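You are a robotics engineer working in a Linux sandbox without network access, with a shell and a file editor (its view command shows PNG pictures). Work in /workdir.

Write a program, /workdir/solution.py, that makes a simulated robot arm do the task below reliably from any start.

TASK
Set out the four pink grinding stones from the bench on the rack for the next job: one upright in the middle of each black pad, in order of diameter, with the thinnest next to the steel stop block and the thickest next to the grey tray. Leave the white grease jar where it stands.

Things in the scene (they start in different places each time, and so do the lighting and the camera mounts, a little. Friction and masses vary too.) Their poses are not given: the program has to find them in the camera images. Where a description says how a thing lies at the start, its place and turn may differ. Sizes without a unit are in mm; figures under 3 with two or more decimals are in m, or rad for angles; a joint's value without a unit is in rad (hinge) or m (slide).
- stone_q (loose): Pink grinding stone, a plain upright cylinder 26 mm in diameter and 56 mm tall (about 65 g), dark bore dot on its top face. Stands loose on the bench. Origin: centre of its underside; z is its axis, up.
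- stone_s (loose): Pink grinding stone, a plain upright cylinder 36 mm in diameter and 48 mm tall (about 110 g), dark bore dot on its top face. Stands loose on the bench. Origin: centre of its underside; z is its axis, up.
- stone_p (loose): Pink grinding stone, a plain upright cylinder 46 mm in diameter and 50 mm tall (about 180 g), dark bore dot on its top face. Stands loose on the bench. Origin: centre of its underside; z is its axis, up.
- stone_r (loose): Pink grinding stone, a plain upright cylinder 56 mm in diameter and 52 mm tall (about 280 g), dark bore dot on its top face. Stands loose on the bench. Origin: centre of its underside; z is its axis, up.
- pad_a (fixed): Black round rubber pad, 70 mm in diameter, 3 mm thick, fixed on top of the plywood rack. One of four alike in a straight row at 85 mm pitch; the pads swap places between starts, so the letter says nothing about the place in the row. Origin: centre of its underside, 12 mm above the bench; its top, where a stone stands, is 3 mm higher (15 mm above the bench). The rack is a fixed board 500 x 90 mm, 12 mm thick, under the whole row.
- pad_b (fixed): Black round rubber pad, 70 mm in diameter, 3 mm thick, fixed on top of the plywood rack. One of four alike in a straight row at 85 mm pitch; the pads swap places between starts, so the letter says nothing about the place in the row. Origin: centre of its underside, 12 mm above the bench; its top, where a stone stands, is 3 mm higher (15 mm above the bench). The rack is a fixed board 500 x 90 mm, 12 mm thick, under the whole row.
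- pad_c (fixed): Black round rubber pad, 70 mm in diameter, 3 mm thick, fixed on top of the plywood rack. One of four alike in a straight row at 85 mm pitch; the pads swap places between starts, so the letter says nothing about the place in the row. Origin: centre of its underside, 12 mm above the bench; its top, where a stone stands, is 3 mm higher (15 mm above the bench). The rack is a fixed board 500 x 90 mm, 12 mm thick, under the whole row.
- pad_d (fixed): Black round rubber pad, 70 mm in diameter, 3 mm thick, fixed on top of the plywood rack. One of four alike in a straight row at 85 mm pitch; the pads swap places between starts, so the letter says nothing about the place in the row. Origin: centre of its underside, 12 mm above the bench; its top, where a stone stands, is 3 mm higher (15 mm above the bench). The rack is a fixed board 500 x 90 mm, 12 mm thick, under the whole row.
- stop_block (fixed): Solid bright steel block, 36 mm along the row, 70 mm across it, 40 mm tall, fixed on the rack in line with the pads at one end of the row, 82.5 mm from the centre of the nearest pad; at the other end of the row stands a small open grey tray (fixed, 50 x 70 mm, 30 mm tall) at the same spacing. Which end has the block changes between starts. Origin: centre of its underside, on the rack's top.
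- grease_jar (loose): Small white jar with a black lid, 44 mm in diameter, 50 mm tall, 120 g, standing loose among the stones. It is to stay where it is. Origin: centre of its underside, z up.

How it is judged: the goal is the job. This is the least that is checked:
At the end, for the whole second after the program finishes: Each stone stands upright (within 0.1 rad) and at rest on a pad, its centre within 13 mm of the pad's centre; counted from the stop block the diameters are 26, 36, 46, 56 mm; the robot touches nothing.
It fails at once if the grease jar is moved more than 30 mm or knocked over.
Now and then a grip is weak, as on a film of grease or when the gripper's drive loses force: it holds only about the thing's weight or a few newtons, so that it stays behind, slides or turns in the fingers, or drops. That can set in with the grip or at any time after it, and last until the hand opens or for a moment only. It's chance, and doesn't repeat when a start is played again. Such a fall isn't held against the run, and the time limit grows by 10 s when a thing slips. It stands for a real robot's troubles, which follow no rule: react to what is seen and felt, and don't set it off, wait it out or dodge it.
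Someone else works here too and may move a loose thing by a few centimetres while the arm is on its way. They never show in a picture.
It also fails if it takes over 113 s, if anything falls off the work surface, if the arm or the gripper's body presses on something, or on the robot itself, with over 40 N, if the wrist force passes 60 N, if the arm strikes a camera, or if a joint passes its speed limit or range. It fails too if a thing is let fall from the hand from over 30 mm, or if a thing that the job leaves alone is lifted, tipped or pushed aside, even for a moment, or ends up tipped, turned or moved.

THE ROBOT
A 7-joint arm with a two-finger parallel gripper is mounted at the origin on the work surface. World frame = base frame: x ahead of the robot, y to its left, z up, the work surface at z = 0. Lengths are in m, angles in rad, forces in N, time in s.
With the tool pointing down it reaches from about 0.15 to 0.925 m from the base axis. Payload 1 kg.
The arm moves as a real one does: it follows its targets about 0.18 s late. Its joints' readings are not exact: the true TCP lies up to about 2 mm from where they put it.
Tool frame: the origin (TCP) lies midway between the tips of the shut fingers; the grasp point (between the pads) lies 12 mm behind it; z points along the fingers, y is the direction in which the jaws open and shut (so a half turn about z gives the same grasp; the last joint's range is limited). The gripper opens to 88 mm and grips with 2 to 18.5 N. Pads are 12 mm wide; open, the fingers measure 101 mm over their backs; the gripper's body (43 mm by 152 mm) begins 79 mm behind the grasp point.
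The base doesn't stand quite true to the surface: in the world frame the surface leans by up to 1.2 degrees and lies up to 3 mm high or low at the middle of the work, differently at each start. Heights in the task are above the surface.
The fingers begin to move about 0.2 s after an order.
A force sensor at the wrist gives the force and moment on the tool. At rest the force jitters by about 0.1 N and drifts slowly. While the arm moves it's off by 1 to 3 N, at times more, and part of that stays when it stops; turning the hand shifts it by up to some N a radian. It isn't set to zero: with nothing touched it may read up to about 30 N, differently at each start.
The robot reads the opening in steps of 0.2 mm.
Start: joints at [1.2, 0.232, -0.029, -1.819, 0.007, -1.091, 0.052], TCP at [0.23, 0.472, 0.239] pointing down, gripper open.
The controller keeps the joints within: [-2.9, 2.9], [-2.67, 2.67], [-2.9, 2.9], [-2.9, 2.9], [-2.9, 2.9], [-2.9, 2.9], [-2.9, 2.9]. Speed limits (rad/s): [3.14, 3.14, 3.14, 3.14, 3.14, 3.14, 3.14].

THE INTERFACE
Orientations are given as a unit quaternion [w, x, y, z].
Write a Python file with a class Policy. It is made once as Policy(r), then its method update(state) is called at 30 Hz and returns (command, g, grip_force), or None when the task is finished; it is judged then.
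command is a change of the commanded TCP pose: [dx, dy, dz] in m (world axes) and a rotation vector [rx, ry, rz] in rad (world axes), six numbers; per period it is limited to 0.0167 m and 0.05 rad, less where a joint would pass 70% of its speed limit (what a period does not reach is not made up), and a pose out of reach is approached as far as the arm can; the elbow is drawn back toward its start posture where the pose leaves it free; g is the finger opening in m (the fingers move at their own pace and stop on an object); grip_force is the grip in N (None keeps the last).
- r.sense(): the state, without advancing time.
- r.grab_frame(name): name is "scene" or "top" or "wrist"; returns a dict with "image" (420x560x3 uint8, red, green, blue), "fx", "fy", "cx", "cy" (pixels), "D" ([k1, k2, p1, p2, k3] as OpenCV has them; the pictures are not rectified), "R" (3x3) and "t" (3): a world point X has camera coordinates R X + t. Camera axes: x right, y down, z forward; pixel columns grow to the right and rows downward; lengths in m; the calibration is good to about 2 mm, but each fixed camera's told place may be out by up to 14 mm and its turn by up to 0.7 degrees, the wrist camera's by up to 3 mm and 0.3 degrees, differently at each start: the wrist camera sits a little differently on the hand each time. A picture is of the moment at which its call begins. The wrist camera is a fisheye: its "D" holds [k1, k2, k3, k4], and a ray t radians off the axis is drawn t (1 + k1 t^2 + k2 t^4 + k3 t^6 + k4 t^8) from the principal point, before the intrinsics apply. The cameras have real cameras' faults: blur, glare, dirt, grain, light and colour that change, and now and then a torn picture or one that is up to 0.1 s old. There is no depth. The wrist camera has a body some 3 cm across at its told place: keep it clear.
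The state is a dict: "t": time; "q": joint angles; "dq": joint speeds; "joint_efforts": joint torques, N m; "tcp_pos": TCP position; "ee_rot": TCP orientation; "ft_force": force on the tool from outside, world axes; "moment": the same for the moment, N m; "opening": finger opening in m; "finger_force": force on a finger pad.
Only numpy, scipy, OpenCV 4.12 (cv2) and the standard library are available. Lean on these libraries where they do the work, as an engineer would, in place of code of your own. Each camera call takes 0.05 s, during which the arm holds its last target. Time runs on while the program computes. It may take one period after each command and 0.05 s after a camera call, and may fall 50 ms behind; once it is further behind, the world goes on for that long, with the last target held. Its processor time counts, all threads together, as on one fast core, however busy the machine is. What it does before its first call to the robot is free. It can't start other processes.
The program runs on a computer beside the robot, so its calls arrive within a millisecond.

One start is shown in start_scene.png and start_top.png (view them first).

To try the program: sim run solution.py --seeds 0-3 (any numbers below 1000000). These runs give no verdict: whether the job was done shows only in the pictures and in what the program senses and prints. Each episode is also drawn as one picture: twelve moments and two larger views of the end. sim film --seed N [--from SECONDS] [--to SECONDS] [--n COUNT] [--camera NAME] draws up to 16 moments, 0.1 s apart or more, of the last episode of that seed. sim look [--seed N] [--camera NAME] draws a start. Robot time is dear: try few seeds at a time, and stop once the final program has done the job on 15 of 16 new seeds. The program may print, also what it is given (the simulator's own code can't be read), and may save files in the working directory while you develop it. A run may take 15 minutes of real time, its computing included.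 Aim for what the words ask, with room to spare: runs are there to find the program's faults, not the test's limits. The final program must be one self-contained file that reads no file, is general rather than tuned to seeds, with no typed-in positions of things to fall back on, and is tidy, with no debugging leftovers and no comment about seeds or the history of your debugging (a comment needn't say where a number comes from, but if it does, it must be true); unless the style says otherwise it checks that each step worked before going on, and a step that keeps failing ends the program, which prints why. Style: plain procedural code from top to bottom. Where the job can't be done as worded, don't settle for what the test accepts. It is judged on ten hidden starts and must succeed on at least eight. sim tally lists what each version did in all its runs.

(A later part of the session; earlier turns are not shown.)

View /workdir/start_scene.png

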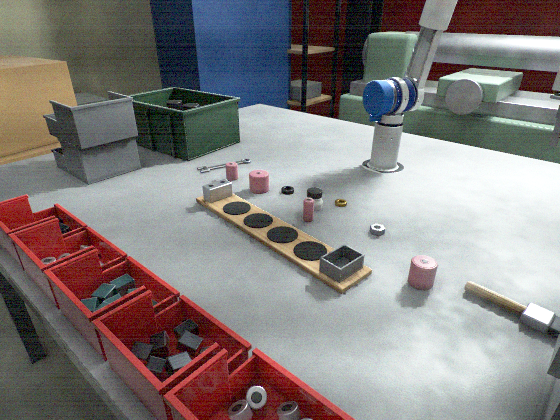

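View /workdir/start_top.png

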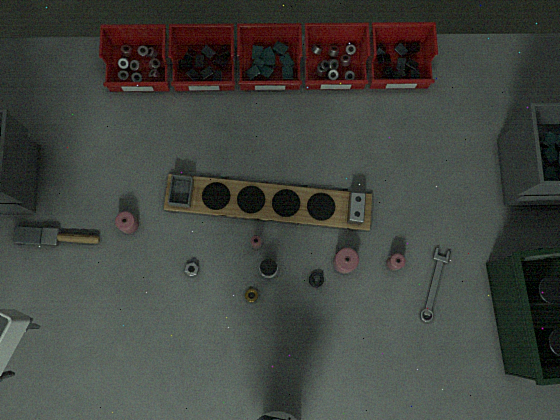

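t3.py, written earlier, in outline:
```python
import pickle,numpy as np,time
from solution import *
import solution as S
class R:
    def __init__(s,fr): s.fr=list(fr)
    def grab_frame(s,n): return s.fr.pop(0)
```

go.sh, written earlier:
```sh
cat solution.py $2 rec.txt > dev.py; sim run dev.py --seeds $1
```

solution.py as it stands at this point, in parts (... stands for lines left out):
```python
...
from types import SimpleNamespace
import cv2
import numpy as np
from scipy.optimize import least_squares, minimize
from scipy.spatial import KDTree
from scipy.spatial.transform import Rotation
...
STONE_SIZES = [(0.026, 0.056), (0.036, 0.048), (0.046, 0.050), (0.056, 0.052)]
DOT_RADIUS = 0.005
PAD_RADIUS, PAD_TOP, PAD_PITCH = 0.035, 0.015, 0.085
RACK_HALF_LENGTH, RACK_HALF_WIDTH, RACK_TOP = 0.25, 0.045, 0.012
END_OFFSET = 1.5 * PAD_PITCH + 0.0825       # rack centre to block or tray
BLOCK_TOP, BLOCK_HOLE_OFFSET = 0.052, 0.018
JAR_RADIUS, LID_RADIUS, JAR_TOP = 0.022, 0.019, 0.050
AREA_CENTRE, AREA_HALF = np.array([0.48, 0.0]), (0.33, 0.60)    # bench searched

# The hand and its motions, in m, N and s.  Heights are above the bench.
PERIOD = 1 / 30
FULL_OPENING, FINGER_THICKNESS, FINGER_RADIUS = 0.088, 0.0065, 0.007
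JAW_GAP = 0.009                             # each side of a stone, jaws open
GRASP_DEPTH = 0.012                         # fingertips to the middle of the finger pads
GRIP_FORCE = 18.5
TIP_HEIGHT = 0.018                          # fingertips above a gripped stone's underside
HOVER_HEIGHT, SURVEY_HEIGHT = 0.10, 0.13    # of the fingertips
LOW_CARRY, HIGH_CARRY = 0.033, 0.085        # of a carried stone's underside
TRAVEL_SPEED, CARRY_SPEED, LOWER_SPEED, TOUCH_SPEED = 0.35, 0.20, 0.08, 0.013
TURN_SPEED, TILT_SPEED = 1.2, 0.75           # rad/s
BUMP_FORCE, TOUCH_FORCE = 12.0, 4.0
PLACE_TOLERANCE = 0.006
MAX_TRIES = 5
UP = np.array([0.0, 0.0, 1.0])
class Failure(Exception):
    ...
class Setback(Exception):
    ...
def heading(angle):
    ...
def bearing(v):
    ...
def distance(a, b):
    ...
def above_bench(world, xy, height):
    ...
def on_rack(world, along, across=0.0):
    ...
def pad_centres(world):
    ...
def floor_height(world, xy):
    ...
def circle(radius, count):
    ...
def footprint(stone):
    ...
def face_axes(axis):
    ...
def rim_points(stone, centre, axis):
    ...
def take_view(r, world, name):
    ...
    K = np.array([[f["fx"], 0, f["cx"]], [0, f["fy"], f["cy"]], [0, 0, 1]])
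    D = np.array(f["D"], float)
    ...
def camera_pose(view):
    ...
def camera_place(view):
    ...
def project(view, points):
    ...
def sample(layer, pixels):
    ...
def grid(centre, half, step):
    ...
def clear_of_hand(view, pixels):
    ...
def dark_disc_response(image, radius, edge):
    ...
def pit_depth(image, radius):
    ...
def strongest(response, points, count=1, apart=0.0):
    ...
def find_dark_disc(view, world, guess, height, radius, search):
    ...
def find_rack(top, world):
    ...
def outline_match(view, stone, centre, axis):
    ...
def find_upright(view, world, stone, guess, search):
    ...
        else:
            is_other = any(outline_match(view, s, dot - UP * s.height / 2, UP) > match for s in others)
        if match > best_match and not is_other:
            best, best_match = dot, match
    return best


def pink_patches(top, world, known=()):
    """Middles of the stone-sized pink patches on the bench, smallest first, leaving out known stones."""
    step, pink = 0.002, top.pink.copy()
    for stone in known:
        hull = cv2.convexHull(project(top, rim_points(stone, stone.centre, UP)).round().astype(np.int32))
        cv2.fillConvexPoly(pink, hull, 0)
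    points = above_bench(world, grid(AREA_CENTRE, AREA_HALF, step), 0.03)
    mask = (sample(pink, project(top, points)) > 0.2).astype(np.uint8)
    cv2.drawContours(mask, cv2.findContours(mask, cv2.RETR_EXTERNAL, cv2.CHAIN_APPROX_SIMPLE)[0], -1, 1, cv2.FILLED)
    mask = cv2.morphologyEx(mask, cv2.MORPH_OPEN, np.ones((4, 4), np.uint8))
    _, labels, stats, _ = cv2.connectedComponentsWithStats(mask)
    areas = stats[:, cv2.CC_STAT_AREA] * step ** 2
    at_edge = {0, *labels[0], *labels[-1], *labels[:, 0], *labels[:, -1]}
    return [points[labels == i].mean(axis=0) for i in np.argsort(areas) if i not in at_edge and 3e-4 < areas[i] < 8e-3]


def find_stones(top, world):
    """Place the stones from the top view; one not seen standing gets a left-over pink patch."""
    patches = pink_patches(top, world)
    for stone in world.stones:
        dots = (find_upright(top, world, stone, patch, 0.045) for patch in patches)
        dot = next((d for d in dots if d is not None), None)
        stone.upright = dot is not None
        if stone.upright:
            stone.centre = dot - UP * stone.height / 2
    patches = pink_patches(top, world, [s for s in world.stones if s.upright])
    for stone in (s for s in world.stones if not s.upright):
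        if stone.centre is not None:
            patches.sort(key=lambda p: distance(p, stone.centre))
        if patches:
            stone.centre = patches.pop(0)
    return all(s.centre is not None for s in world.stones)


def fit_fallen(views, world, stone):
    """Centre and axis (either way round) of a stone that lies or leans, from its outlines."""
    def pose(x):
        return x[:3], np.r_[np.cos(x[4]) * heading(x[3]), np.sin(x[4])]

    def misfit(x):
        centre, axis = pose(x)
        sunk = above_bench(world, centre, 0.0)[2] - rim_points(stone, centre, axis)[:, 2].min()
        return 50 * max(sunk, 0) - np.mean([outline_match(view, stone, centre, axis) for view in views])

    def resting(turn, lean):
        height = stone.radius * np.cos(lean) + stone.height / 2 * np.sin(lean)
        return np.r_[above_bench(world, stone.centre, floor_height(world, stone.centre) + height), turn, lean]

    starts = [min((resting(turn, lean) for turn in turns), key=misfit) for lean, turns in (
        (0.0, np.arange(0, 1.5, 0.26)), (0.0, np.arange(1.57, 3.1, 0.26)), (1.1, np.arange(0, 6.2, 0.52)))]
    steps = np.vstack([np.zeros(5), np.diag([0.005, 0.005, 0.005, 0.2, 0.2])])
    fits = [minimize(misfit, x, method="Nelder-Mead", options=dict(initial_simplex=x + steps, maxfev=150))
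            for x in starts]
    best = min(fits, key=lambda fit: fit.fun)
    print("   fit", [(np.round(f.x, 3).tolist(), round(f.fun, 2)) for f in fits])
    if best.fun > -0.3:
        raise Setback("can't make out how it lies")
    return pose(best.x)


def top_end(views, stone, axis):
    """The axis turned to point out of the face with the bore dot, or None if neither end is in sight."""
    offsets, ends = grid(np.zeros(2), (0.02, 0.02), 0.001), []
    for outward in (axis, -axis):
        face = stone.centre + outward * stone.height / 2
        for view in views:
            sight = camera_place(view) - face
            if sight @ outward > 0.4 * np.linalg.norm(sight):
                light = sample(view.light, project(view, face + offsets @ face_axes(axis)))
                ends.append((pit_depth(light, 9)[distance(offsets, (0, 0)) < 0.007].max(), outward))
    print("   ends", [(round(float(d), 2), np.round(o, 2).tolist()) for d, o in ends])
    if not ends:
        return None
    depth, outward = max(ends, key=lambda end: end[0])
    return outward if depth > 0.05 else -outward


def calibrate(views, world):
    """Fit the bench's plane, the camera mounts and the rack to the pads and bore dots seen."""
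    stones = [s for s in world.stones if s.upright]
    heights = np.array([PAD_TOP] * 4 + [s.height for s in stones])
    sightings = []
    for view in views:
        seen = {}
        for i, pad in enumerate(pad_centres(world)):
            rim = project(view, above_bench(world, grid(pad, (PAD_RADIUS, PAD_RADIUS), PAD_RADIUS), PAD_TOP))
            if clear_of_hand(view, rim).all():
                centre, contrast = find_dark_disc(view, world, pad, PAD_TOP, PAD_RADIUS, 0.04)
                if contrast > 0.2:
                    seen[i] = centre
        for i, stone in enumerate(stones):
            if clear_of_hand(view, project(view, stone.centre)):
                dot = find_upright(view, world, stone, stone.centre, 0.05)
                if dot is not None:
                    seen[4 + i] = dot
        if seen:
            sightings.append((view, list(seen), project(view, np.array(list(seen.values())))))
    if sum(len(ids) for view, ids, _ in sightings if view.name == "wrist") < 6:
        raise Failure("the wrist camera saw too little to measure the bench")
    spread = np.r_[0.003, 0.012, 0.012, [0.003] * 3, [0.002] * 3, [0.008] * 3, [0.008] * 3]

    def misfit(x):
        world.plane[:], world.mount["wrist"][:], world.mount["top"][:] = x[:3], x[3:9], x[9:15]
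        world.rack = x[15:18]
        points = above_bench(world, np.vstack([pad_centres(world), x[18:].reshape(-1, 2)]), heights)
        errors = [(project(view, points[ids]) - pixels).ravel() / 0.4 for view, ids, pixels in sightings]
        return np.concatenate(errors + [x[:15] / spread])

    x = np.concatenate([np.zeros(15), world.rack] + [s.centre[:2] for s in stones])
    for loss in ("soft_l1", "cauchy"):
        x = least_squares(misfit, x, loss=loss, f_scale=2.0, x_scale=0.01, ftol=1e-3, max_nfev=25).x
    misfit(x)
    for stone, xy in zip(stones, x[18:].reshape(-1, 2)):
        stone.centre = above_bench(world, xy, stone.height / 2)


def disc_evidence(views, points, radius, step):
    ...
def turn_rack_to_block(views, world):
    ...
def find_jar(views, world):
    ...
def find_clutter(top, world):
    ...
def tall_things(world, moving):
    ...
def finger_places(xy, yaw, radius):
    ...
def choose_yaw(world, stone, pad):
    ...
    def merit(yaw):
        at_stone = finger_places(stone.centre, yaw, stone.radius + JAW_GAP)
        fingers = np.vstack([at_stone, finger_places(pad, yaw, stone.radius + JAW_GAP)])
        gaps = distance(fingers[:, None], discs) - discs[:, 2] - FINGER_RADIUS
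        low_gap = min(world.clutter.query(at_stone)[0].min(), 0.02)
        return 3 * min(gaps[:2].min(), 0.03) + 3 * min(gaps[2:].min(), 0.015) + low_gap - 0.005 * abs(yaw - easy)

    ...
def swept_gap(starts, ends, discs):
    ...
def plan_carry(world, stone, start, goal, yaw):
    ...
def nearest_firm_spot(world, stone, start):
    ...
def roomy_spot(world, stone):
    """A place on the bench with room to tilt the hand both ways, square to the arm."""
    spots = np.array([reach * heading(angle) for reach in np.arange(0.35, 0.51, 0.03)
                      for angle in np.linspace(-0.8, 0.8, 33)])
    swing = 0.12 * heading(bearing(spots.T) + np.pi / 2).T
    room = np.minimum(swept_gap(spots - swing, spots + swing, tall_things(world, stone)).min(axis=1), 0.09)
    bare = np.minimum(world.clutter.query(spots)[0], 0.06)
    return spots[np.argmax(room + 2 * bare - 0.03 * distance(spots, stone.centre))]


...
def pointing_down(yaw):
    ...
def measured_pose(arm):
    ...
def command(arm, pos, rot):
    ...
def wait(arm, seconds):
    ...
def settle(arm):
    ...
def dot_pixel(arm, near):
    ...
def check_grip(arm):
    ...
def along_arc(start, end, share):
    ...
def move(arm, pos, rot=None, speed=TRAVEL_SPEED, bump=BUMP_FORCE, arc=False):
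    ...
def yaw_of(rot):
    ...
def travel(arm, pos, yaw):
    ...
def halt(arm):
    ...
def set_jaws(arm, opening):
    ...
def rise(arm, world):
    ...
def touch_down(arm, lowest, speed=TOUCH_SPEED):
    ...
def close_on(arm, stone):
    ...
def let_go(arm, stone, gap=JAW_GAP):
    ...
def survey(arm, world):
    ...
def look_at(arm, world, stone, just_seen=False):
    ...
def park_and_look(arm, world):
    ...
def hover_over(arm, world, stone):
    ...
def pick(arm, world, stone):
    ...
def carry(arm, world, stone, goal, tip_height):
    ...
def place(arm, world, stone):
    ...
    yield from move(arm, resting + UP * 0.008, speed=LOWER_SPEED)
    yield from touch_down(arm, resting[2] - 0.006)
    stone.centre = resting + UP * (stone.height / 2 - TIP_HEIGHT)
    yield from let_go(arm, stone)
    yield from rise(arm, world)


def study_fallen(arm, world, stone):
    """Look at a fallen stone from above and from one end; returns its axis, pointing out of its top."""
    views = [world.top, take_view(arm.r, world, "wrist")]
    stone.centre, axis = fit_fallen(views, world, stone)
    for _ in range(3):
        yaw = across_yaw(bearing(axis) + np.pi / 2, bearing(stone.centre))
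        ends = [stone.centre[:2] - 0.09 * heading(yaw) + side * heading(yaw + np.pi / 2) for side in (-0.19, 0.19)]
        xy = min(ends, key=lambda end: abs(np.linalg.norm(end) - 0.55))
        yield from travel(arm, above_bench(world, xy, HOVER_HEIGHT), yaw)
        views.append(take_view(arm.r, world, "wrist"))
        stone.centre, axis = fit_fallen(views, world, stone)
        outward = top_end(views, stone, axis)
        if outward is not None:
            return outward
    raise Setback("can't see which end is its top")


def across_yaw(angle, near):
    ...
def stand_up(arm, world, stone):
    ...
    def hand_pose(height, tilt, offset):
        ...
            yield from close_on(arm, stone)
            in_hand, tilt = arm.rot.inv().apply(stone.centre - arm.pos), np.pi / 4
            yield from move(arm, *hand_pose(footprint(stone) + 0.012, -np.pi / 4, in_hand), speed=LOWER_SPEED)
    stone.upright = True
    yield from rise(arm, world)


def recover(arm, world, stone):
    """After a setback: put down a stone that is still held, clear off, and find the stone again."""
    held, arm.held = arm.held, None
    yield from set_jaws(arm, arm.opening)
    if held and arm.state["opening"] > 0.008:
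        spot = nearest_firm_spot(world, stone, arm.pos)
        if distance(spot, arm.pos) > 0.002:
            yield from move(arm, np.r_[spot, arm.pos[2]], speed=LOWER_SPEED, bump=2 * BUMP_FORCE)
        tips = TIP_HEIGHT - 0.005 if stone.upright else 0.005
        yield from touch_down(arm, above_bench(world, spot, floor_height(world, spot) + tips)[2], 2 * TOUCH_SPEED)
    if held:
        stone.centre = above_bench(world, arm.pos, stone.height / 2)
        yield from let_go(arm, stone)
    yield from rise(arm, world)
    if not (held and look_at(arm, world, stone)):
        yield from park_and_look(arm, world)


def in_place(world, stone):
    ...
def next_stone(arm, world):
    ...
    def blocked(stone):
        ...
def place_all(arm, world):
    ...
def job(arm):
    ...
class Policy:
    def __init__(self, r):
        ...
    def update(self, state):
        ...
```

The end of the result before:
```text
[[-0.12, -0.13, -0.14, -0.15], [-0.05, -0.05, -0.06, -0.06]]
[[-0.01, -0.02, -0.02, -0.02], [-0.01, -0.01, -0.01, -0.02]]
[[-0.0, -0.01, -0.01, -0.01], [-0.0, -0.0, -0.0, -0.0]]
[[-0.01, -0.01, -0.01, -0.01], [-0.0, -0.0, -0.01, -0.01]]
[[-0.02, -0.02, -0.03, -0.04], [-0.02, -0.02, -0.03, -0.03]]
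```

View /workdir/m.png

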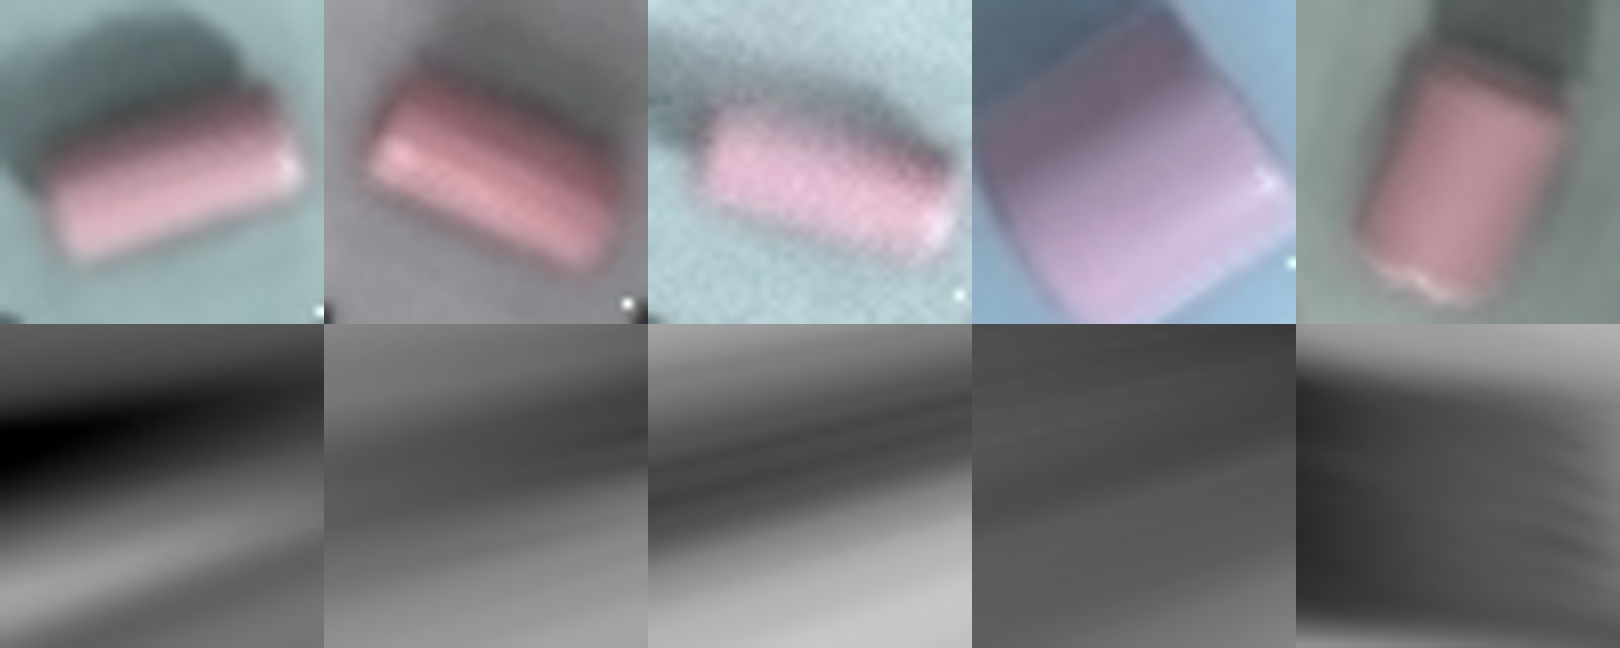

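```bash
cd /workdir; cat > t4.py <<'E'
import pickle,numpy as np,cv2
from t3 import *
rows=[]
for n,c,a,k in (('1799220803528',[0.511,-0.354,0.014],0.773,0),('1799220818938',[0.5,-0.36,0.007],.743,0),('1799220802905',[0.572,-0.372,0.015],.8,0),('1799220801693',[0.477,-0.22,0.025],1.316,3),('1799220589942',[0.358,0.144,0.019],-.105,1)):
  log,fr,w=pickle.load(open(f'd/run_{n}.pkl','rb'))
  for f in fr: f['image']=cv2.imdecode(f['image'],1)
  i=[j for j,f in enumerate(fr) if f['name']=='top' and f['time']>5][0]+9
  v=take_view(R(fr[i:]),w,'wrist'); st=w.stones[k]; c=np.array(c); ax=np.r_[heading(a),0]
  if (camera_place(v)-c)@ax<0: ax=-ax
  u,vv=project(v,c).astype(int); crop=cv2.resize(fr[i]['image'][vv-20:vv+20,u-20:u+20,::-1],(324,324),interpolation=cv2.INTER_CUBIC)
  off=grid(np.zeros(2),(.02,.02),.001); L=sample(v.light,project(v,c+ax*st.height/2+off@face_axes(ax)))
  g=cv2.cvtColor(cv2.resize(np.clip((L-L[20,20])*300+80,0,255).astype(np.uint8),(324,324)),cv2.COLOR_GRAY2BGR)
  print([ [round(float(pit_depth(L,r)[distance(off,(0,0))<d].max()),2) for r in (5,6,7,9)] for d in (.003,.007)])
  rows.append(np.vstack([crop,g]))
cv2.imwrite('m.png',np.hstack(rows))
E
python3 t4.py
```

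View /workdir/m.png

```text
[[-0.05, -0.06, -0.07, -0.09], [-0.03, -0.03, -0.04, -0.06]]
[[-0.05, -0.03, -0.02, 0.03], [0.03, 0.06, 0.07, 0.14]]
[[-0.0, -0.0, -0.0, -0.02], [0.0, 0.0, 0.01, 0.01]]
[[0.15, 0.21, 0.23, 0.26], [0.15, 0.21, 0.23, 0.26]]
[[-0.05, -0.06, -0.08, -0.1], [-0.04, -0.05, -0.06, -0.08]]
```

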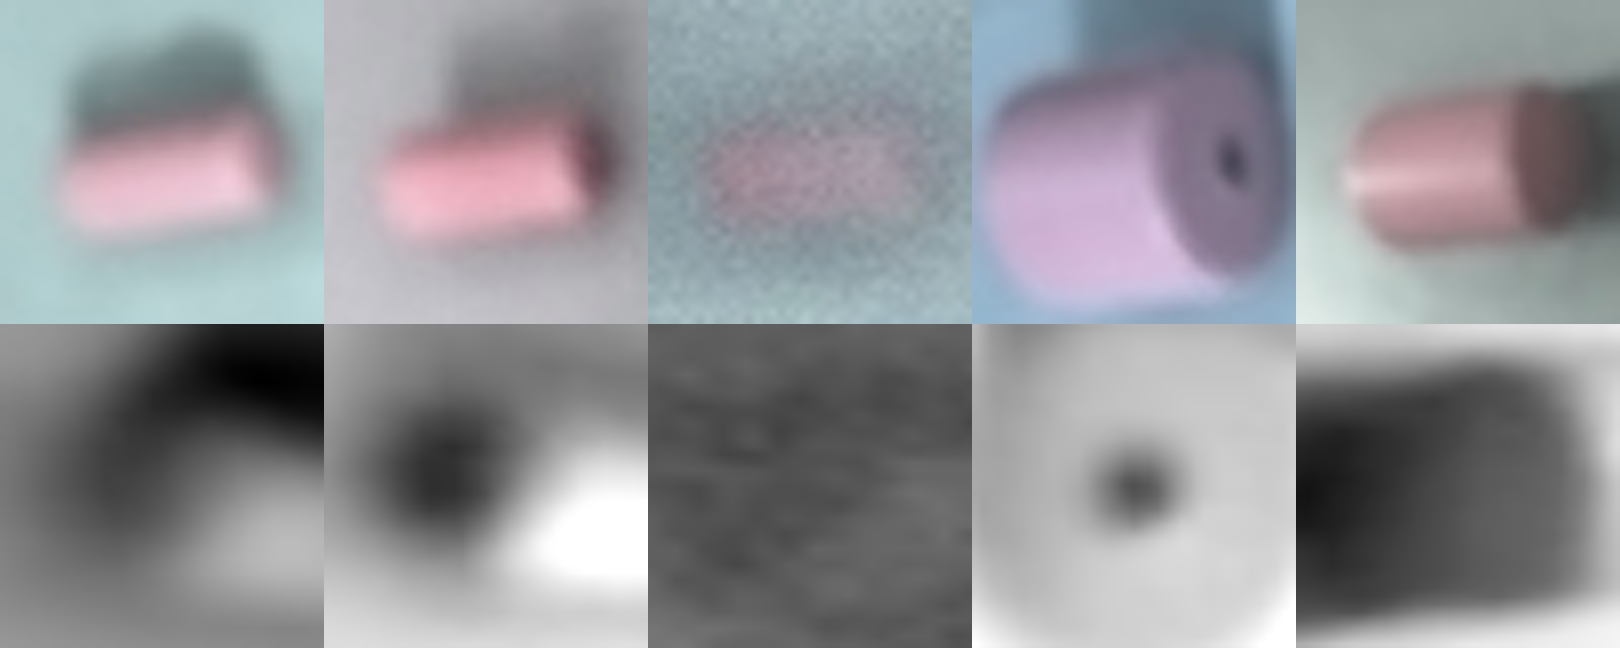

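```bash
cd /workdir; python3 - <<'E'
import pickle,numpy as np,cv2
log,fr,w=pickle.load(open('d/run_1799220802905.pkl','rb'))
ims=[cv2.imdecode(f['image'],1)[:300,40:520,::-1] for f in fr if f['name']=='wrist']
ims=[ims[i] for i in (0,3,6,9,12,15,18,24,30,33,36,39)]
cv2.imwrite('m.png',np.vstack([np.hstack(ims[i:i+4]) for i in (0,4,8)]))
E
for s in $(seq 100 111); do sim look --seed $s --camera wrist; done | sed 's/picture: //' > l.txt; for s in $(seq 100 111); do sim look --seed $s --camera top; done | sed 's/picture: //' > l2.txt
python3 - <<'E'
import cv2,numpy as np
for l,o in (('l.txt','m2.png'),('l2.txt','m3.png')):
    ims=[cv2.imread(p.strip())[:360,30:530] for p in open('/workdir/'+l)]
    cv2.imwrite('/workdir/'+o,np.vstack([np.hstack(ims[i:i+4]) for i in (0,4,8)]))
E
```

View /workdir/m.png

View /workdir/m2.png

View /workdir/m3.png

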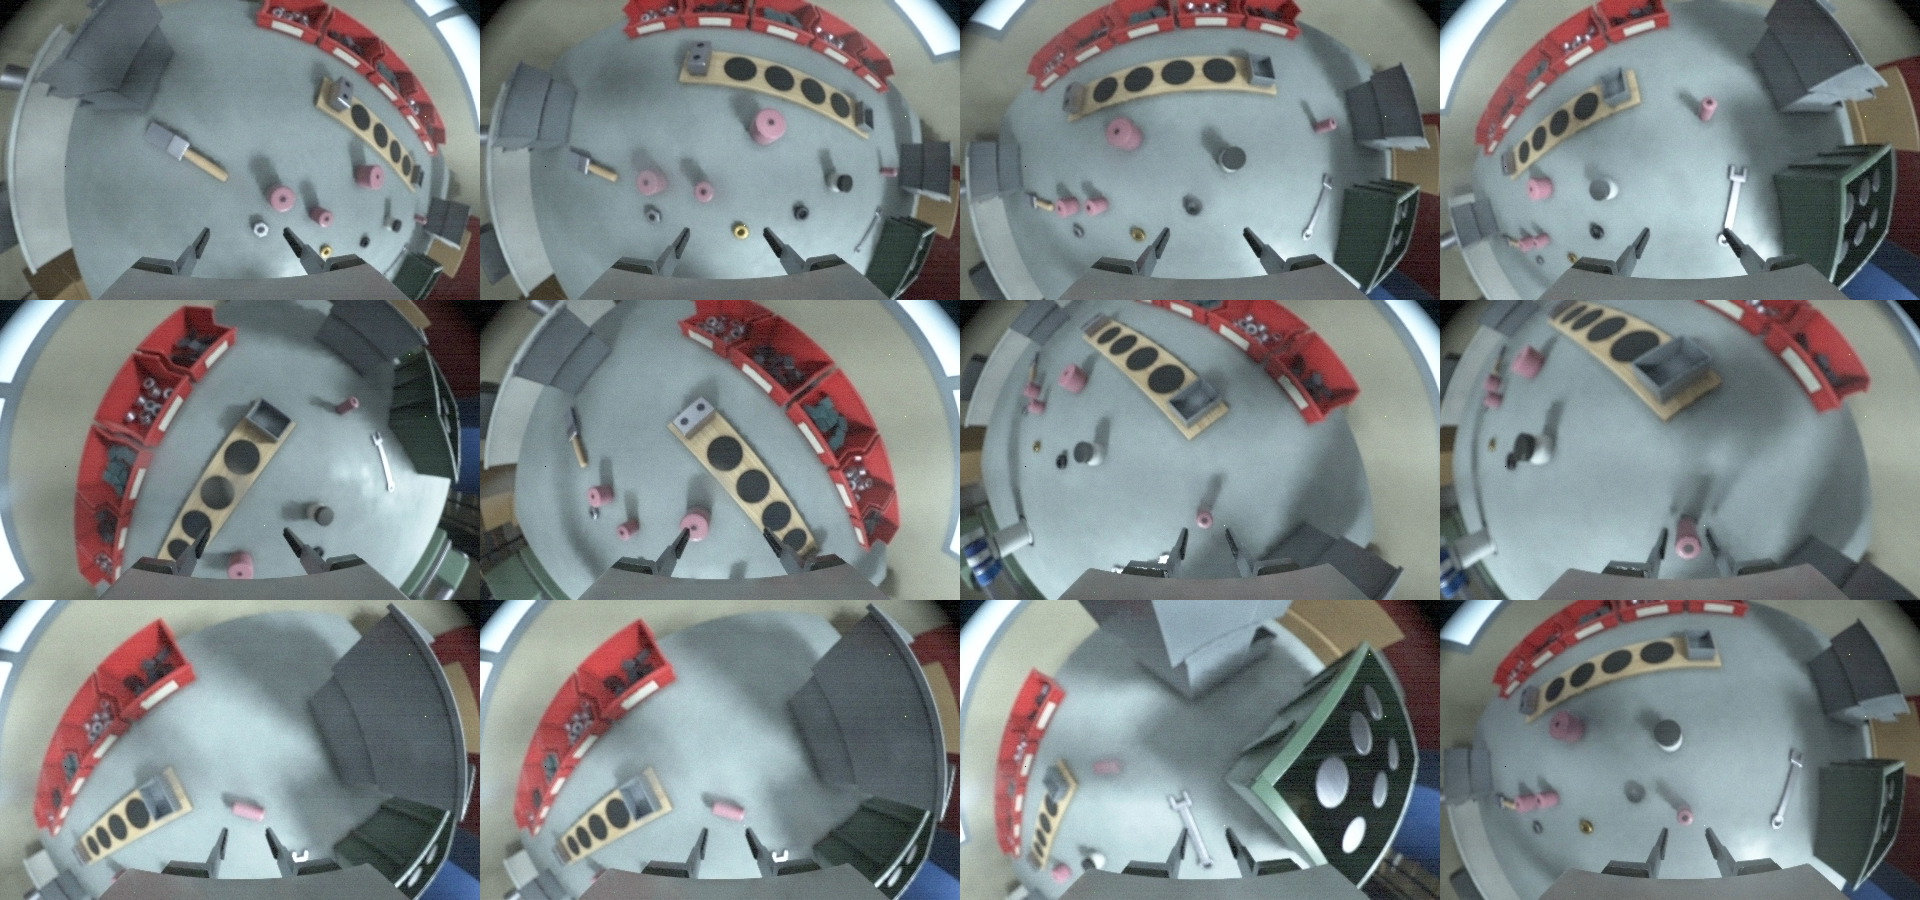

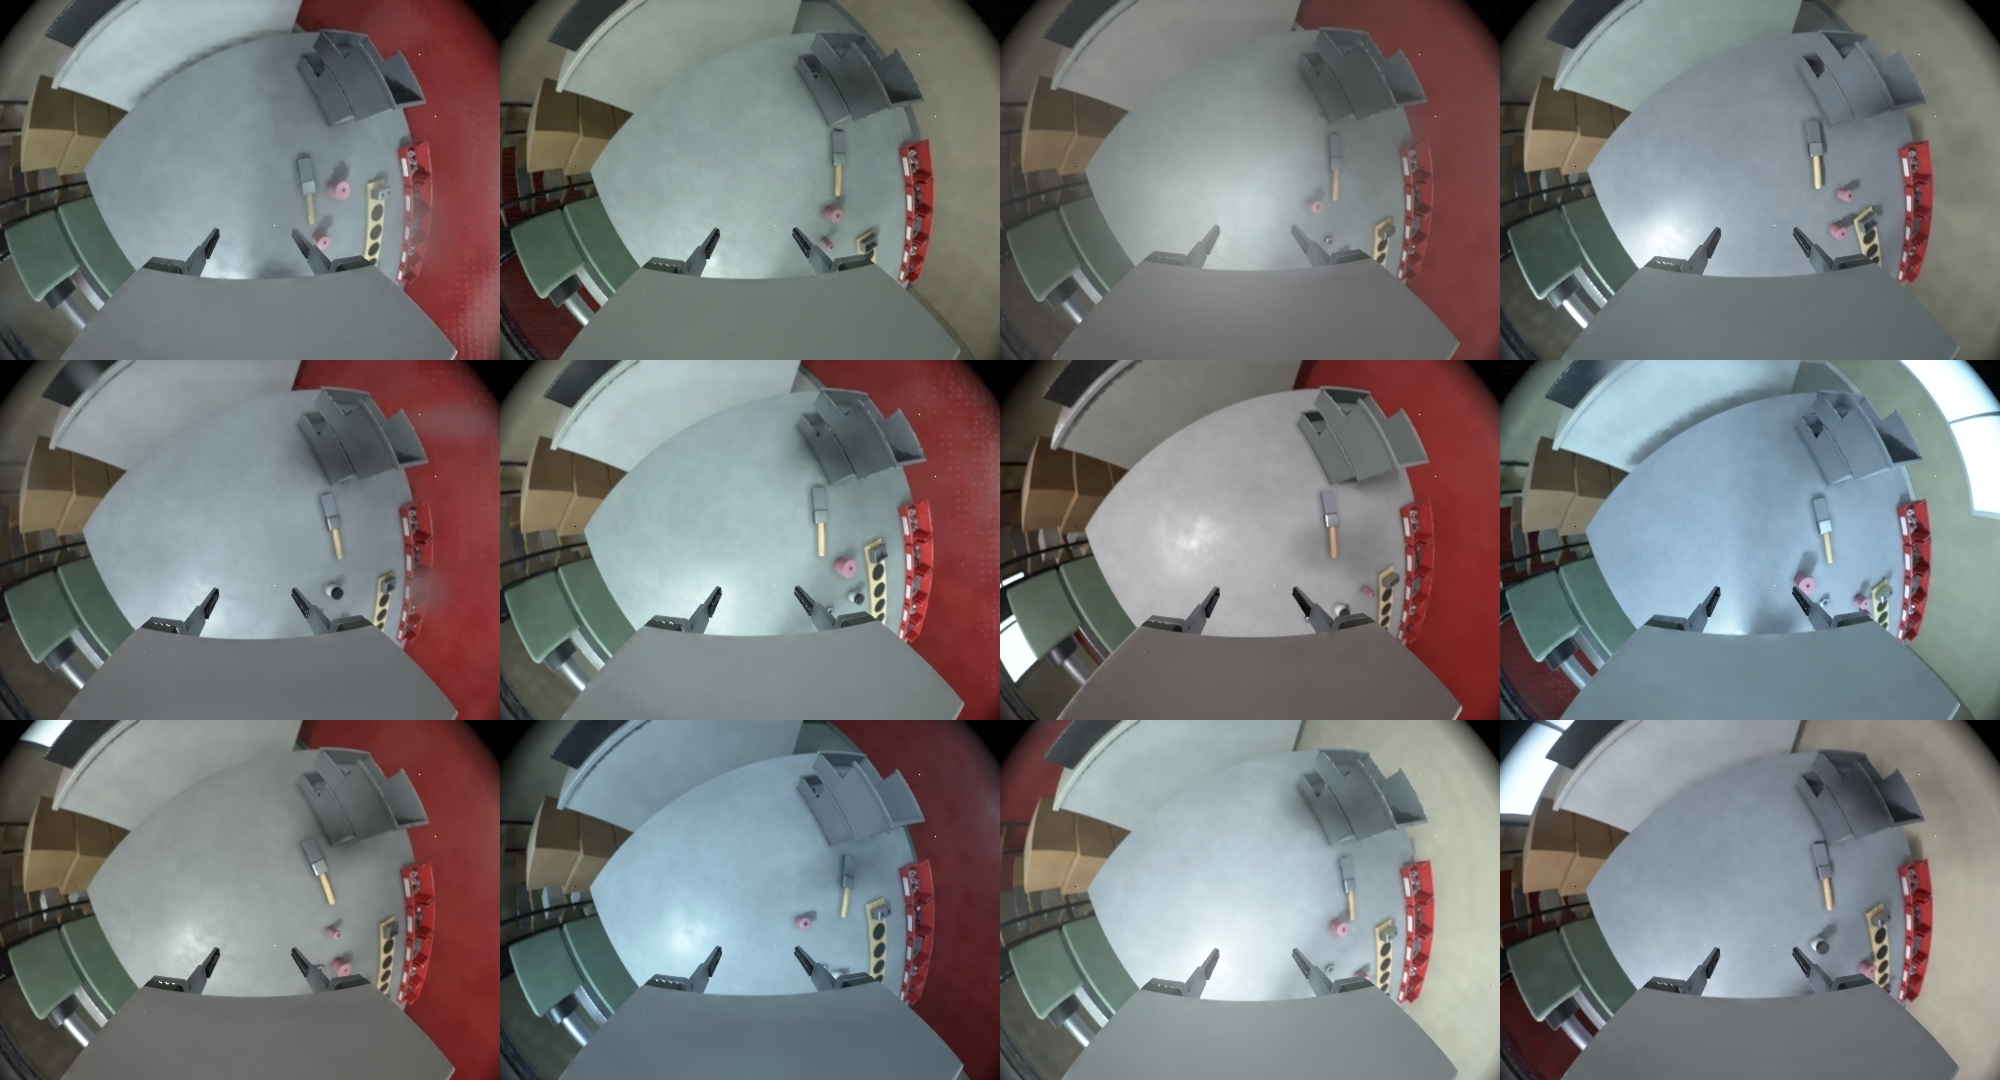

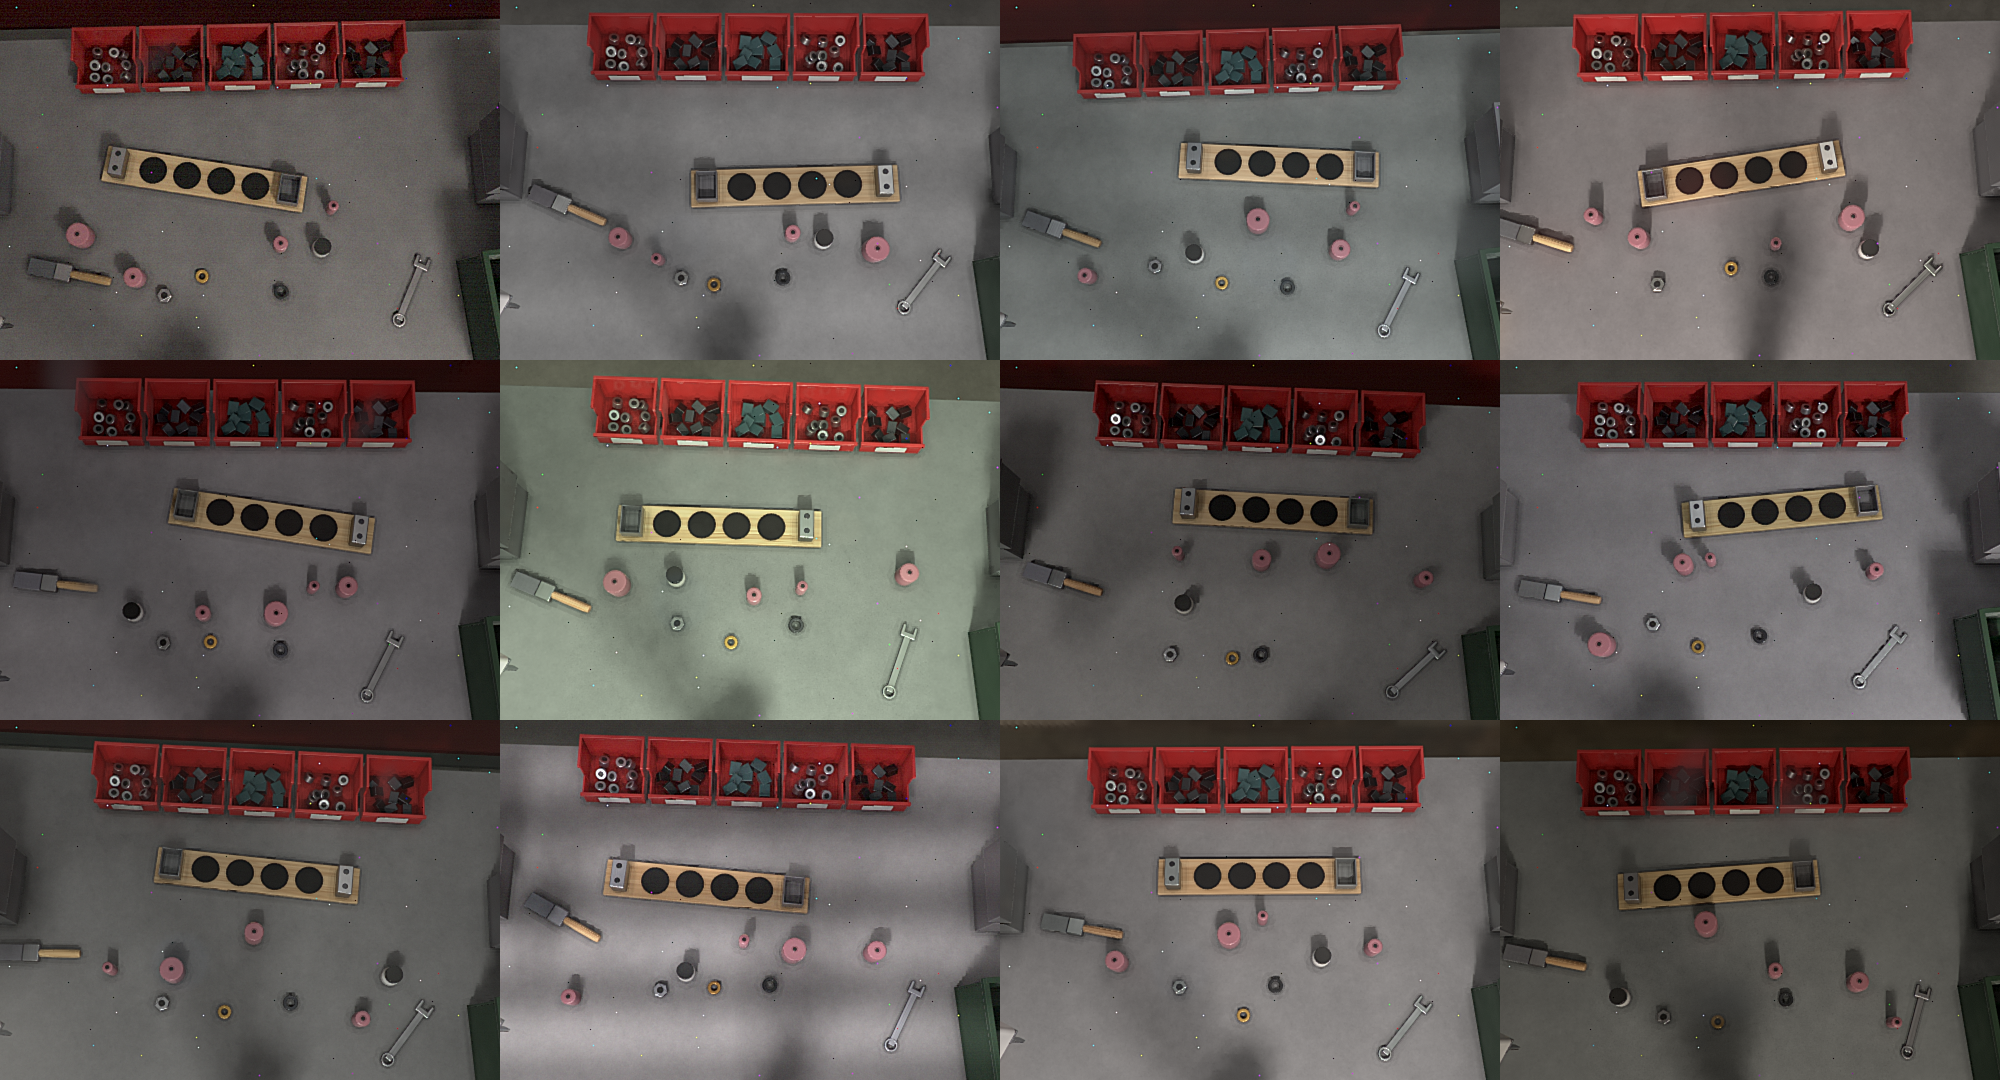

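```bash
cd /workdir; python3 - <<'E'
exec(open('ed.py').read())
rep("def pink_patches(top, world, known=()):","def pink_patches(top, world, threshold, known=()):")
rep("project(top, points)) > 0.2)","project(top, points)) > threshold)")
rep("    patches = pink_patches(top, world)\n","    patches = pink_patches(top, world, 0.2) + pink_patches(top, world, 0.1)\n")
rep("    patches = pink_patches(top, world, [s for s in world.stones if s.upright])\n",
"    standing = [s for s in world.stones if s.upright]\n    patches = pink_patches(top, world, 0.2, standing) or pink_patches(top, world, 0.1, standing)\n")
rep('''"""Centre and axis (either way round) of a stone that lies or leans, from its outlines."""''','''"""Centre and axis (its upper end) of a stone that lies, leans or is upside down, from its outlines."""''')
rep('''    starts = [min((resting(turn, lean) for turn in turns), key=misfit) for lean, turns in (
        (0.0, np.arange(0, 1.5, 0.26)), (0.0, np.arange(1.57, 3.1, 0.26)), (1.1, np.arange(0, 6.2, 0.52)))]
''','''    turns = np.arange(12) * np.pi / 12
    groups = [(0.0, turns[:6]), (0.0, turns[6:]), (1.1, 2 * turns), (np.pi / 2, turns[::6])]
    starts = [min((resting(turn, lean) for turn in choices), key=misfit) for lean, choices in groups]
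''')
rep("    return pose(best.x)\n","    centre, axis = pose(best.x)\n    return centre, axis if axis[2] >= 0 else -axis\n")
between("def top_end","def calibrate",'''def shows_dot(view, stone, outward):
    """Whether the end face that this direction points out of has the bore dot."""
    offsets = grid(np.zeros(2), (0.02, 0.02), 0.001)
    face = stone.centre + outward * stone.height / 2 + offsets @ face_axes(outward)
    depth = pit_depth(sample(view.light, project(view, face)), 8)[distance(offsets, (0, 0)) < 0.008].max()
    print("   end", round(float(depth), 2))
    return depth > 0.06


''')
rep('''        return 3 * min(gaps[:2].min(), 0.03) + 3 * min(gaps[2:].min(), 0.015) + low_gap - 0.005 * abs(yaw - easy)
''','''        hand = stone.centre[:2] + HAND_REACH * heading(yaw + np.array([-1, 0, 1]) * np.pi / 2).T
        overhang = max(np.abs(hand[:, 1]).max() - CLEAR_HALF_WIDTH, 0)
        return (3 * min(gaps[:2].min(), 0.03) + 3 * min(gaps[2:].min(), 0.015) + low_gap
                - 0.3 * overhang - 0.005 * abs(yaw - easy))
''')
rep("(0.33, 0.60)    # bench searched\n","(0.33, 0.60)    # bench searched\nCLEAR_HALF_WIDTH = 0.48                     # crates stand along both sides beyond this\n")
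rep("GRIP_FORCE = 18.5\n","HAND_REACH = 0.085                          # of the gripper's body and camera from its axis\nGRIP_FORCE = 18.5\n")
rep("np.linspace(-0.8, 0.8, 33)])\n","np.linspace(-0.8, 0.8, 33)])\n    spots = spots[np.abs(spots[:, 1]) < CLEAR_HALF_WIDTH - 0.2]\n")
between("def study_fallen","def recover",'''def pick_fallen(arm, world, stone, axis):
    """Grip a fallen stone from above, across its diameter; returns the hand's yaw."""
    near = bearing(stone.centre)
    yaw = near + (bearing(axis) - near + np.pi / 2) % np.pi - np.pi / 2
    if axis[2] > 0.98:
        yaw = yaw_of(arm.rot)
    fingers = finger_places(stone.centre, yaw, stone.radius + JAW_GAP)
    if (distance(fingers[:, None], world.jars) < JAR_RADIUS + FINGER_RADIUS).any():
        raise Failure(f"the {stone.name} lies too close to the grease jar to be gripped")
    lowest = above_bench(world, stone.centre, floor_height(world, fingers).max() + 0.004)[2]
    tips = np.r_[stone.centre[:2], max(stone.centre[2] - GRASP_DEPTH, lowest)]
    yield from travel(arm, above_bench(world, tips, HOVER_HEIGHT), yaw)
    yield from move(arm, tips, speed=LOWER_SPEED, bump=8.0)
    yield from close_on(arm, stone)
    return yaw


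def tilt_hand(arm, yaw, tilt, point, in_hand):
    """Tilt the hand about its jaws' axis, bringing a point given in the tool frame to a place."""
    rot = pointing_down(yaw) * Rotation.from_euler("y", tilt)
    yield from move(arm, point - rot.apply(in_hand), rot, speed=LOWER_SPEED)


def turn_over(arm, world, stone, yaw, tilts, height):
    """Turn the held stone just above the bench from one tilt of the hand to another, and set it down."""
    in_hand, spot = arm.rot.inv().apply(stone.centre - arm.pos), stone.centre[:2]
    for tilt in tilts:
        yield from tilt_hand(arm, yaw, tilt, above_bench(world, spot, footprint(stone) + 0.01), in_hand)
    yield from tilt_hand(arm, yaw, tilts[-1], above_bench(world, spot, height + 0.007), in_hand)
    yield from touch_down(arm, arm.pos[2] - 0.014)
    stone.centre = above_bench(world, spot, height)
    yield from let_go(arm, stone)


def stand_up(arm, world, stone):
    """Take a fallen stone to a roomy spot and turn it upright there, a quarter turn for each grip."""
    view = take_view(arm.r, world, "wrist")
    stone.centre, axis = fit_fallen([world.top, view], world, stone)
    lying = axis[2] < np.cos(np.pi / 4)
    upside_down = not lying and not shows_dot(view, stone, axis)
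    yaw = yield from pick_fallen(arm, world, stone, axis)
    tilt = np.arctan2(axis[:2] @ heading(yaw), axis[2])
    tilt -= lying * np.sign(tilt) * np.pi / 2

    grip_offset = stone.centre - arm.pos
    tip_height = arm.pos[2] - rim_points(stone, stone.centre, axis)[:, 2].min()
    spot = roomy_spot(world, stone)
    yield from carry(arm, world, stone, spot, tip_height)
    yaw = min((bearing(spot) + side * np.pi / 2 for side in (-1, 1)), key=lambda y: abs(y - yaw))
    yield from travel(arm, arm.pos, yaw)
    stone.centre = arm.pos + grip_offset
    yield from turn_over(arm, world, stone, yaw, [tilt], stone.radius if lying else stone.height / 2)

    def reach_in(tilt):
        grasp = above_bench(world, stone.centre, 0.018)
        grasp[2] = max(grasp[2], stone.centre[2])
        yield from tilt_hand(arm, yaw, tilt, grasp, -UP * GRASP_DEPTH)

    tilt = np.pi / 4
    if upside_down:
        yield from reach_in(tilt)
        yield from close_on(arm, stone)
        yield from turn_over(arm, world, stone, yaw, [tilt, -tilt], stone.radius)
    if lying or upside_down:
        yield from reach_in(-tilt)      # the camera now faces one end
        if shows_dot(take_view(arm.r, world, "wrist"), stone, np.r_[heading(yaw), 0.0]):
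            tilt = -tilt
        else:
            yield from reach_in(tilt)
        yield from close_on(arm, stone)
        yield from turn_over(arm, world, stone, yaw, [tilt, -tilt], stone.height / 2)
    stone.upright = True
    yield from rise(arm, world)


''')
save()
E
python3 - <<'E'
import sys; sys.path.insert(0,'/workdir')
import glob,pickle
from t3 import *
for p in sorted(glob.glob('/workdir/d/run*')):
    log,fr,w0=pickle.load(open(p,'rb'))
    for f in fr[:21]: f['image']=cv2.imdecode(f['image'],1)
    w=new(); r=R(fr); top=take_view(r,w,'top')
    points = above_bench(w, grid(AREA_CENTRE, AREA_HALF, .002), PAD_TOP); px=project(top,points)
    resp=np.minimum(*(dark_disc_response(sample(l, px), PAD_RADIUS / .002, 2) for l in (top.light, 4 * top.yellow)))
    ok=find_rack(top,w),find_stones(top,w)
    views=[top]+[take_view(r,w,'wrist') for i in range(6)]; calibrate(views,w)
    sc=[]
    for end in (-END_OFFSET, END_OFFSET):
        holes=[]
        for side in (-BLOCK_HOLE_OFFSET, BLOCK_HOLE_OFFSET):
            hole = on_rack(w, end, side); pts = above_bench(w, grid(hole, (0.016, 0.016), 0.001), BLOCK_TOP)
            holes.append(disc_evidence(views, pts, DOT_RADIUS, 0.001)[distance(pts, hole) < 0.004].max())
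        sc.append(round(float(np.mean(holes)),3))
    pts = above_bench(w, grid(AREA_CENTRE, (0.27, 0.52), .003), JAR_TOP); ev = disc_evidence(views, pts, LID_RADIUS, .003)
    for along in np.linspace(-END_OFFSET, END_OFFSET, 15): ev[distance(pts, on_rack(w, along)) < 0.06] = 0
    for s in w.stones: ev[distance(pts, s.centre) < s.radius + JAR_RADIUS] = 0
    print(ok,[s.upright for s in w.stones],'pads',np.round([q for _,q in strongest(resp,points,5,.06)],2),'block',sc,'jar',np.round([q for _,q in strongest(ev,pts,3,.04)],2))
E
sed -i 's/(0, 3, 0)\[k\]/(0, 2, 0)[k]/' topple.txt
sh go.sh 5-8 topple.txt | grep -v "off \["
```

```text
(np.True_, True) [True, True, True, True] pads [0.93 0.9  0.83 0.8  0.23] block [0.169, 0.035] jar [0.15 0.08 0.06]
(np.True_, True) [True, True, True, True] pads [0.99 0.95 0.9  0.87 0.28] block [0.02, 0.173] jar [0.18 0.08 0.08]
(np.True_, True) [True, True, True, True] pads [1.34 1.34 1.31 1.26 0.39] block [0.163, 0.054] jar [0.12 0.08 0.08]
(np.True_, True) [True, True, True, True] pads [1.22 1.19 1.17 1.14 0.43] block [0.156, 0.04] jar [0.15 0.07 0.07]
(np.True_, True) [True, True, True, True] pads [0.93 0.9  0.83 0.8  0.23] block [0.169, 0.035] jar [0.15 0.08 0.06]
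(np.True_, True) [True, True, True, True] pads [1.22 1.19 1.17 1.14 0.43] block [0.156, 0.039] jar [0.15 0.07 0.07]
(np.True_, True) [True, True, True, True] pads [0.99 0.95 0.9  0.87 0.28] block [0.019, 0.172] jar [0.18 0.08 0.08]
(np.True_, True) [True, True, True, True] pads [1.09 1.09 1.06 0.98 0.25] block [0.17, 0.036] jar [0.17 0.08 0.08]
(np.True_, True) [True, True, True, True] pads [0.87 0.83 0.82 0.82 0.35] block [0.167, 0.045] jar [0.16 0.08 0.08]
(np.True_, True) [True, True, True, True] pads [1.05 1.02 1.01 0.99 0.31] block [0.173, 0.022] jar [0.18 0.08 0.08]
(np.True_, True) [True, True, True, True] pads [1.11 1.1  1.09 0.99 0.32] block [0.168, 0.053] jar [0.14 0.08 0.08]
seed 5: ran (75.02 s, 1.77 s of it while the program computed)
  peaks (forces smoothed over 0.04 s; joint_speed as a share of its limit): {'wrist_N': 15.89, 'joint_speed': 0.69}
  printed:
    21.925 toppled 26 mm stone
    [(False, array([ 0.499, -0.354,  0.021])), (True, array([0.538, 0.213, 0.025])), (True, array([0.471, 0.003, 0.023])), (True, array([ 0.425, -0.137,  0.022]))]
       fit [([0.5, -0.361, 0.006, 0.75, 0.036], np.float64(-0.82)), ([0.499, -0.36, 0.006, 0.745, 0.015], np.float64(-0.83)), ([0.497, -0.357, 0.02, 3.527, 0.797], np.float64(-0.63)), ([0.512, -0.354, 0.023, -0.056, 1.287], np.float64(-0.38))]
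       plan [[0.329, -0.179], [0.279, 0.212]] 0.033
       touch 0.006 7.9
       end 0.11
       touch 0.0063 5.3
       plan [[0.553, 0.031], [0.616, -0.09]] 0.033
       touch 0.0096 5.3
    69.8 s: 26 mm stone placed
    done; stones off their pads' centres by [  1.3 234.7 176.8 368. ] mm
    d/run_1799221075766.pkl plane [-0.0022 -0.0095  0.0185] wrist [ 0.002   0.0005  0.0004 -0.0001 -0.0027 -0.    ] jars [[0.459, 0.177, 0.051]]
seed 6: ran (69.97 s, 1.83 s of it while the program computed)
  peaks (forces smoothed over 0.04 s; joint_speed as a share of its limit): {'wrist_N': 14.36, 'joint_speed': 0.68}
  printed:
    21.4667 toppled 26 mm stone
    [(False, array([ 0.572, -0.366,  0.03 ])), (True, array([0.42 , 0.14 , 0.029])), (True, array([0.43 , 0.244, 0.03 ])), (True, array([0.55 , 0.039, 0.028]))]
       fit [([0.572, -0.371, 0.018, 0.827, 0.084], np.float64(-0.78)), ([0.572, -0.371, 0.016, 0.807, -0.023], np.float64(-0.78)), ([0.569, -0.367, 0.032, 3.601, 0.78], np.float64(-0.6)), ([0.582, -0.369, 0.032, -0.002, 1.298], np.float64(-0.37))]
       plan [[0.502, -0.313], [0.342, -0.165]] 0.033
       touch 0.0077 8.3
       end 0.18
       touch 0.0066 5.1
       plan [[0.635, 0.01], [0.685, 0.095]] 0.033
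       touch 0.0092 4.6
    65.2 s: 26 mm stone placed
    done; stones off their pads' centres by [  0.6 290.8 403.6 233.4] mm
    d/run_1799221070645.pkl plane [ 0.0032 -0.0221  0.0038] wrist [-0.0001 -0.0009 -0.004   0.0004 -0.0003 -0.0012] jars [[0.477, -0.159, 0.053]]
seed 7: ran (64.75 s, 1.6 s of it while the program computed)
  peaks (forces smoothed over 0.04 s; joint_speed as a share of its limit): {'wrist_N': 15.39, 'joint_speed': 0.67}
  printed:
    22.6917 toppled 46 mm stone
    [(True, array([0.502, 0.308, 0.034])), (True, array([ 0.492, -0.413,  0.018])), (False, array([0.428, 0.066, 0.032])), (True, array([ 0.486, -0.184,  0.023]))]
       fit [([0.432, 0.067, 0.032, 0.278, -0.178], np.float64(-0.45)), ([0.426, 0.065, 0.025, 1.873, 0.025], np.float64(-0.73)), ([0.43, 0.068, 0.032, -0.503, 1.353], np.float64(-0.48)), ([0.431, 0.064, 0.035, 0.692, 1.175], np.float64(-0.47))]
       plan [[0.363, 0.112]] 0.033
       touch 0.0064 5.1
       end 0.23
       touch 0.0056 4.7
       plan [[0.486, 0.046], [0.638, 0.102]] 0.033
       touch 0.0101 5.8
    60.2 s: 46 mm stone placed
    done; stones off their pads' centres by [392.9 451.    0.7 403.9] mm
    d/run_1799221065468.pkl plane [ 0.0006 -0.0034  0.0169] wrist [-0.0001  0.0011 -0.0051 -0.0016 -0.0003 -0.0005] jars [[0.48, 0.156, 0.053]]
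seed 8: ran (66.64 s, 1.54 s of it while the program computed)
  peaks (forces smoothed over 0.04 s; joint_speed as a share of its limit): {'wrist_N': 18.9, 'joint_speed': 0.68}; upsets: ['stone_q was moved 16 mm at 7.9 s']
  printed:
    22.4333 toppled 46 mm stone
    [(True, array([0.547, 0.085, 0.027])), (True, array([ 0.34 , -0.419,  0.026])), (False, array([0.519, 0.255, 0.029])), (True, array([ 0.475, -0.205,  0.026]))]
       fit [([0.523, 0.256, 0.026, 0.633, -0.007], np.float64(-0.42)), ([0.519, 0.253, 0.024, 2.196, 0.019], np.float64(-0.77)), ([0.521, 0.258, 0.031, -0.249, 1.296], np.float64(-0.49)), ([0.517, 0.252, 0.03, -0.103, 1.838], np.float64(-0.52))]
       plan [[0.449, 0.3], [0.289, 0.198]] 0.033
       touch 0.006 11.6
       end 0.14
       touch 0.0056 4.8
       plan [[0.511, 0.006], [0.671, -0.033]] 0.033
       touch 0.0098 4.2
    61.5 s: 46 mm stone placed
    done; stones off their pads' centres by [115.7 568.9   1.  223.7] mm
    d/run_1799221070665.pkl plane [ 0.0001 -0.0143 -0.0007] wrist [ 0.0008  0.0013  0.0002 -0.0017 -0.0001  0.0002] jars [[0.45, 0.18, 0.05]]
seed 5 drawn, picture: /workdir/pics/film_26_5.png
seed 6 drawn, picture: /workdir/pics/film_26_6.png
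seed 7 drawn, picture: /workdir/pics/film_26_7.png
seed 8 drawn, picture: /workdir/pics/film_26_8.png
4 run
```

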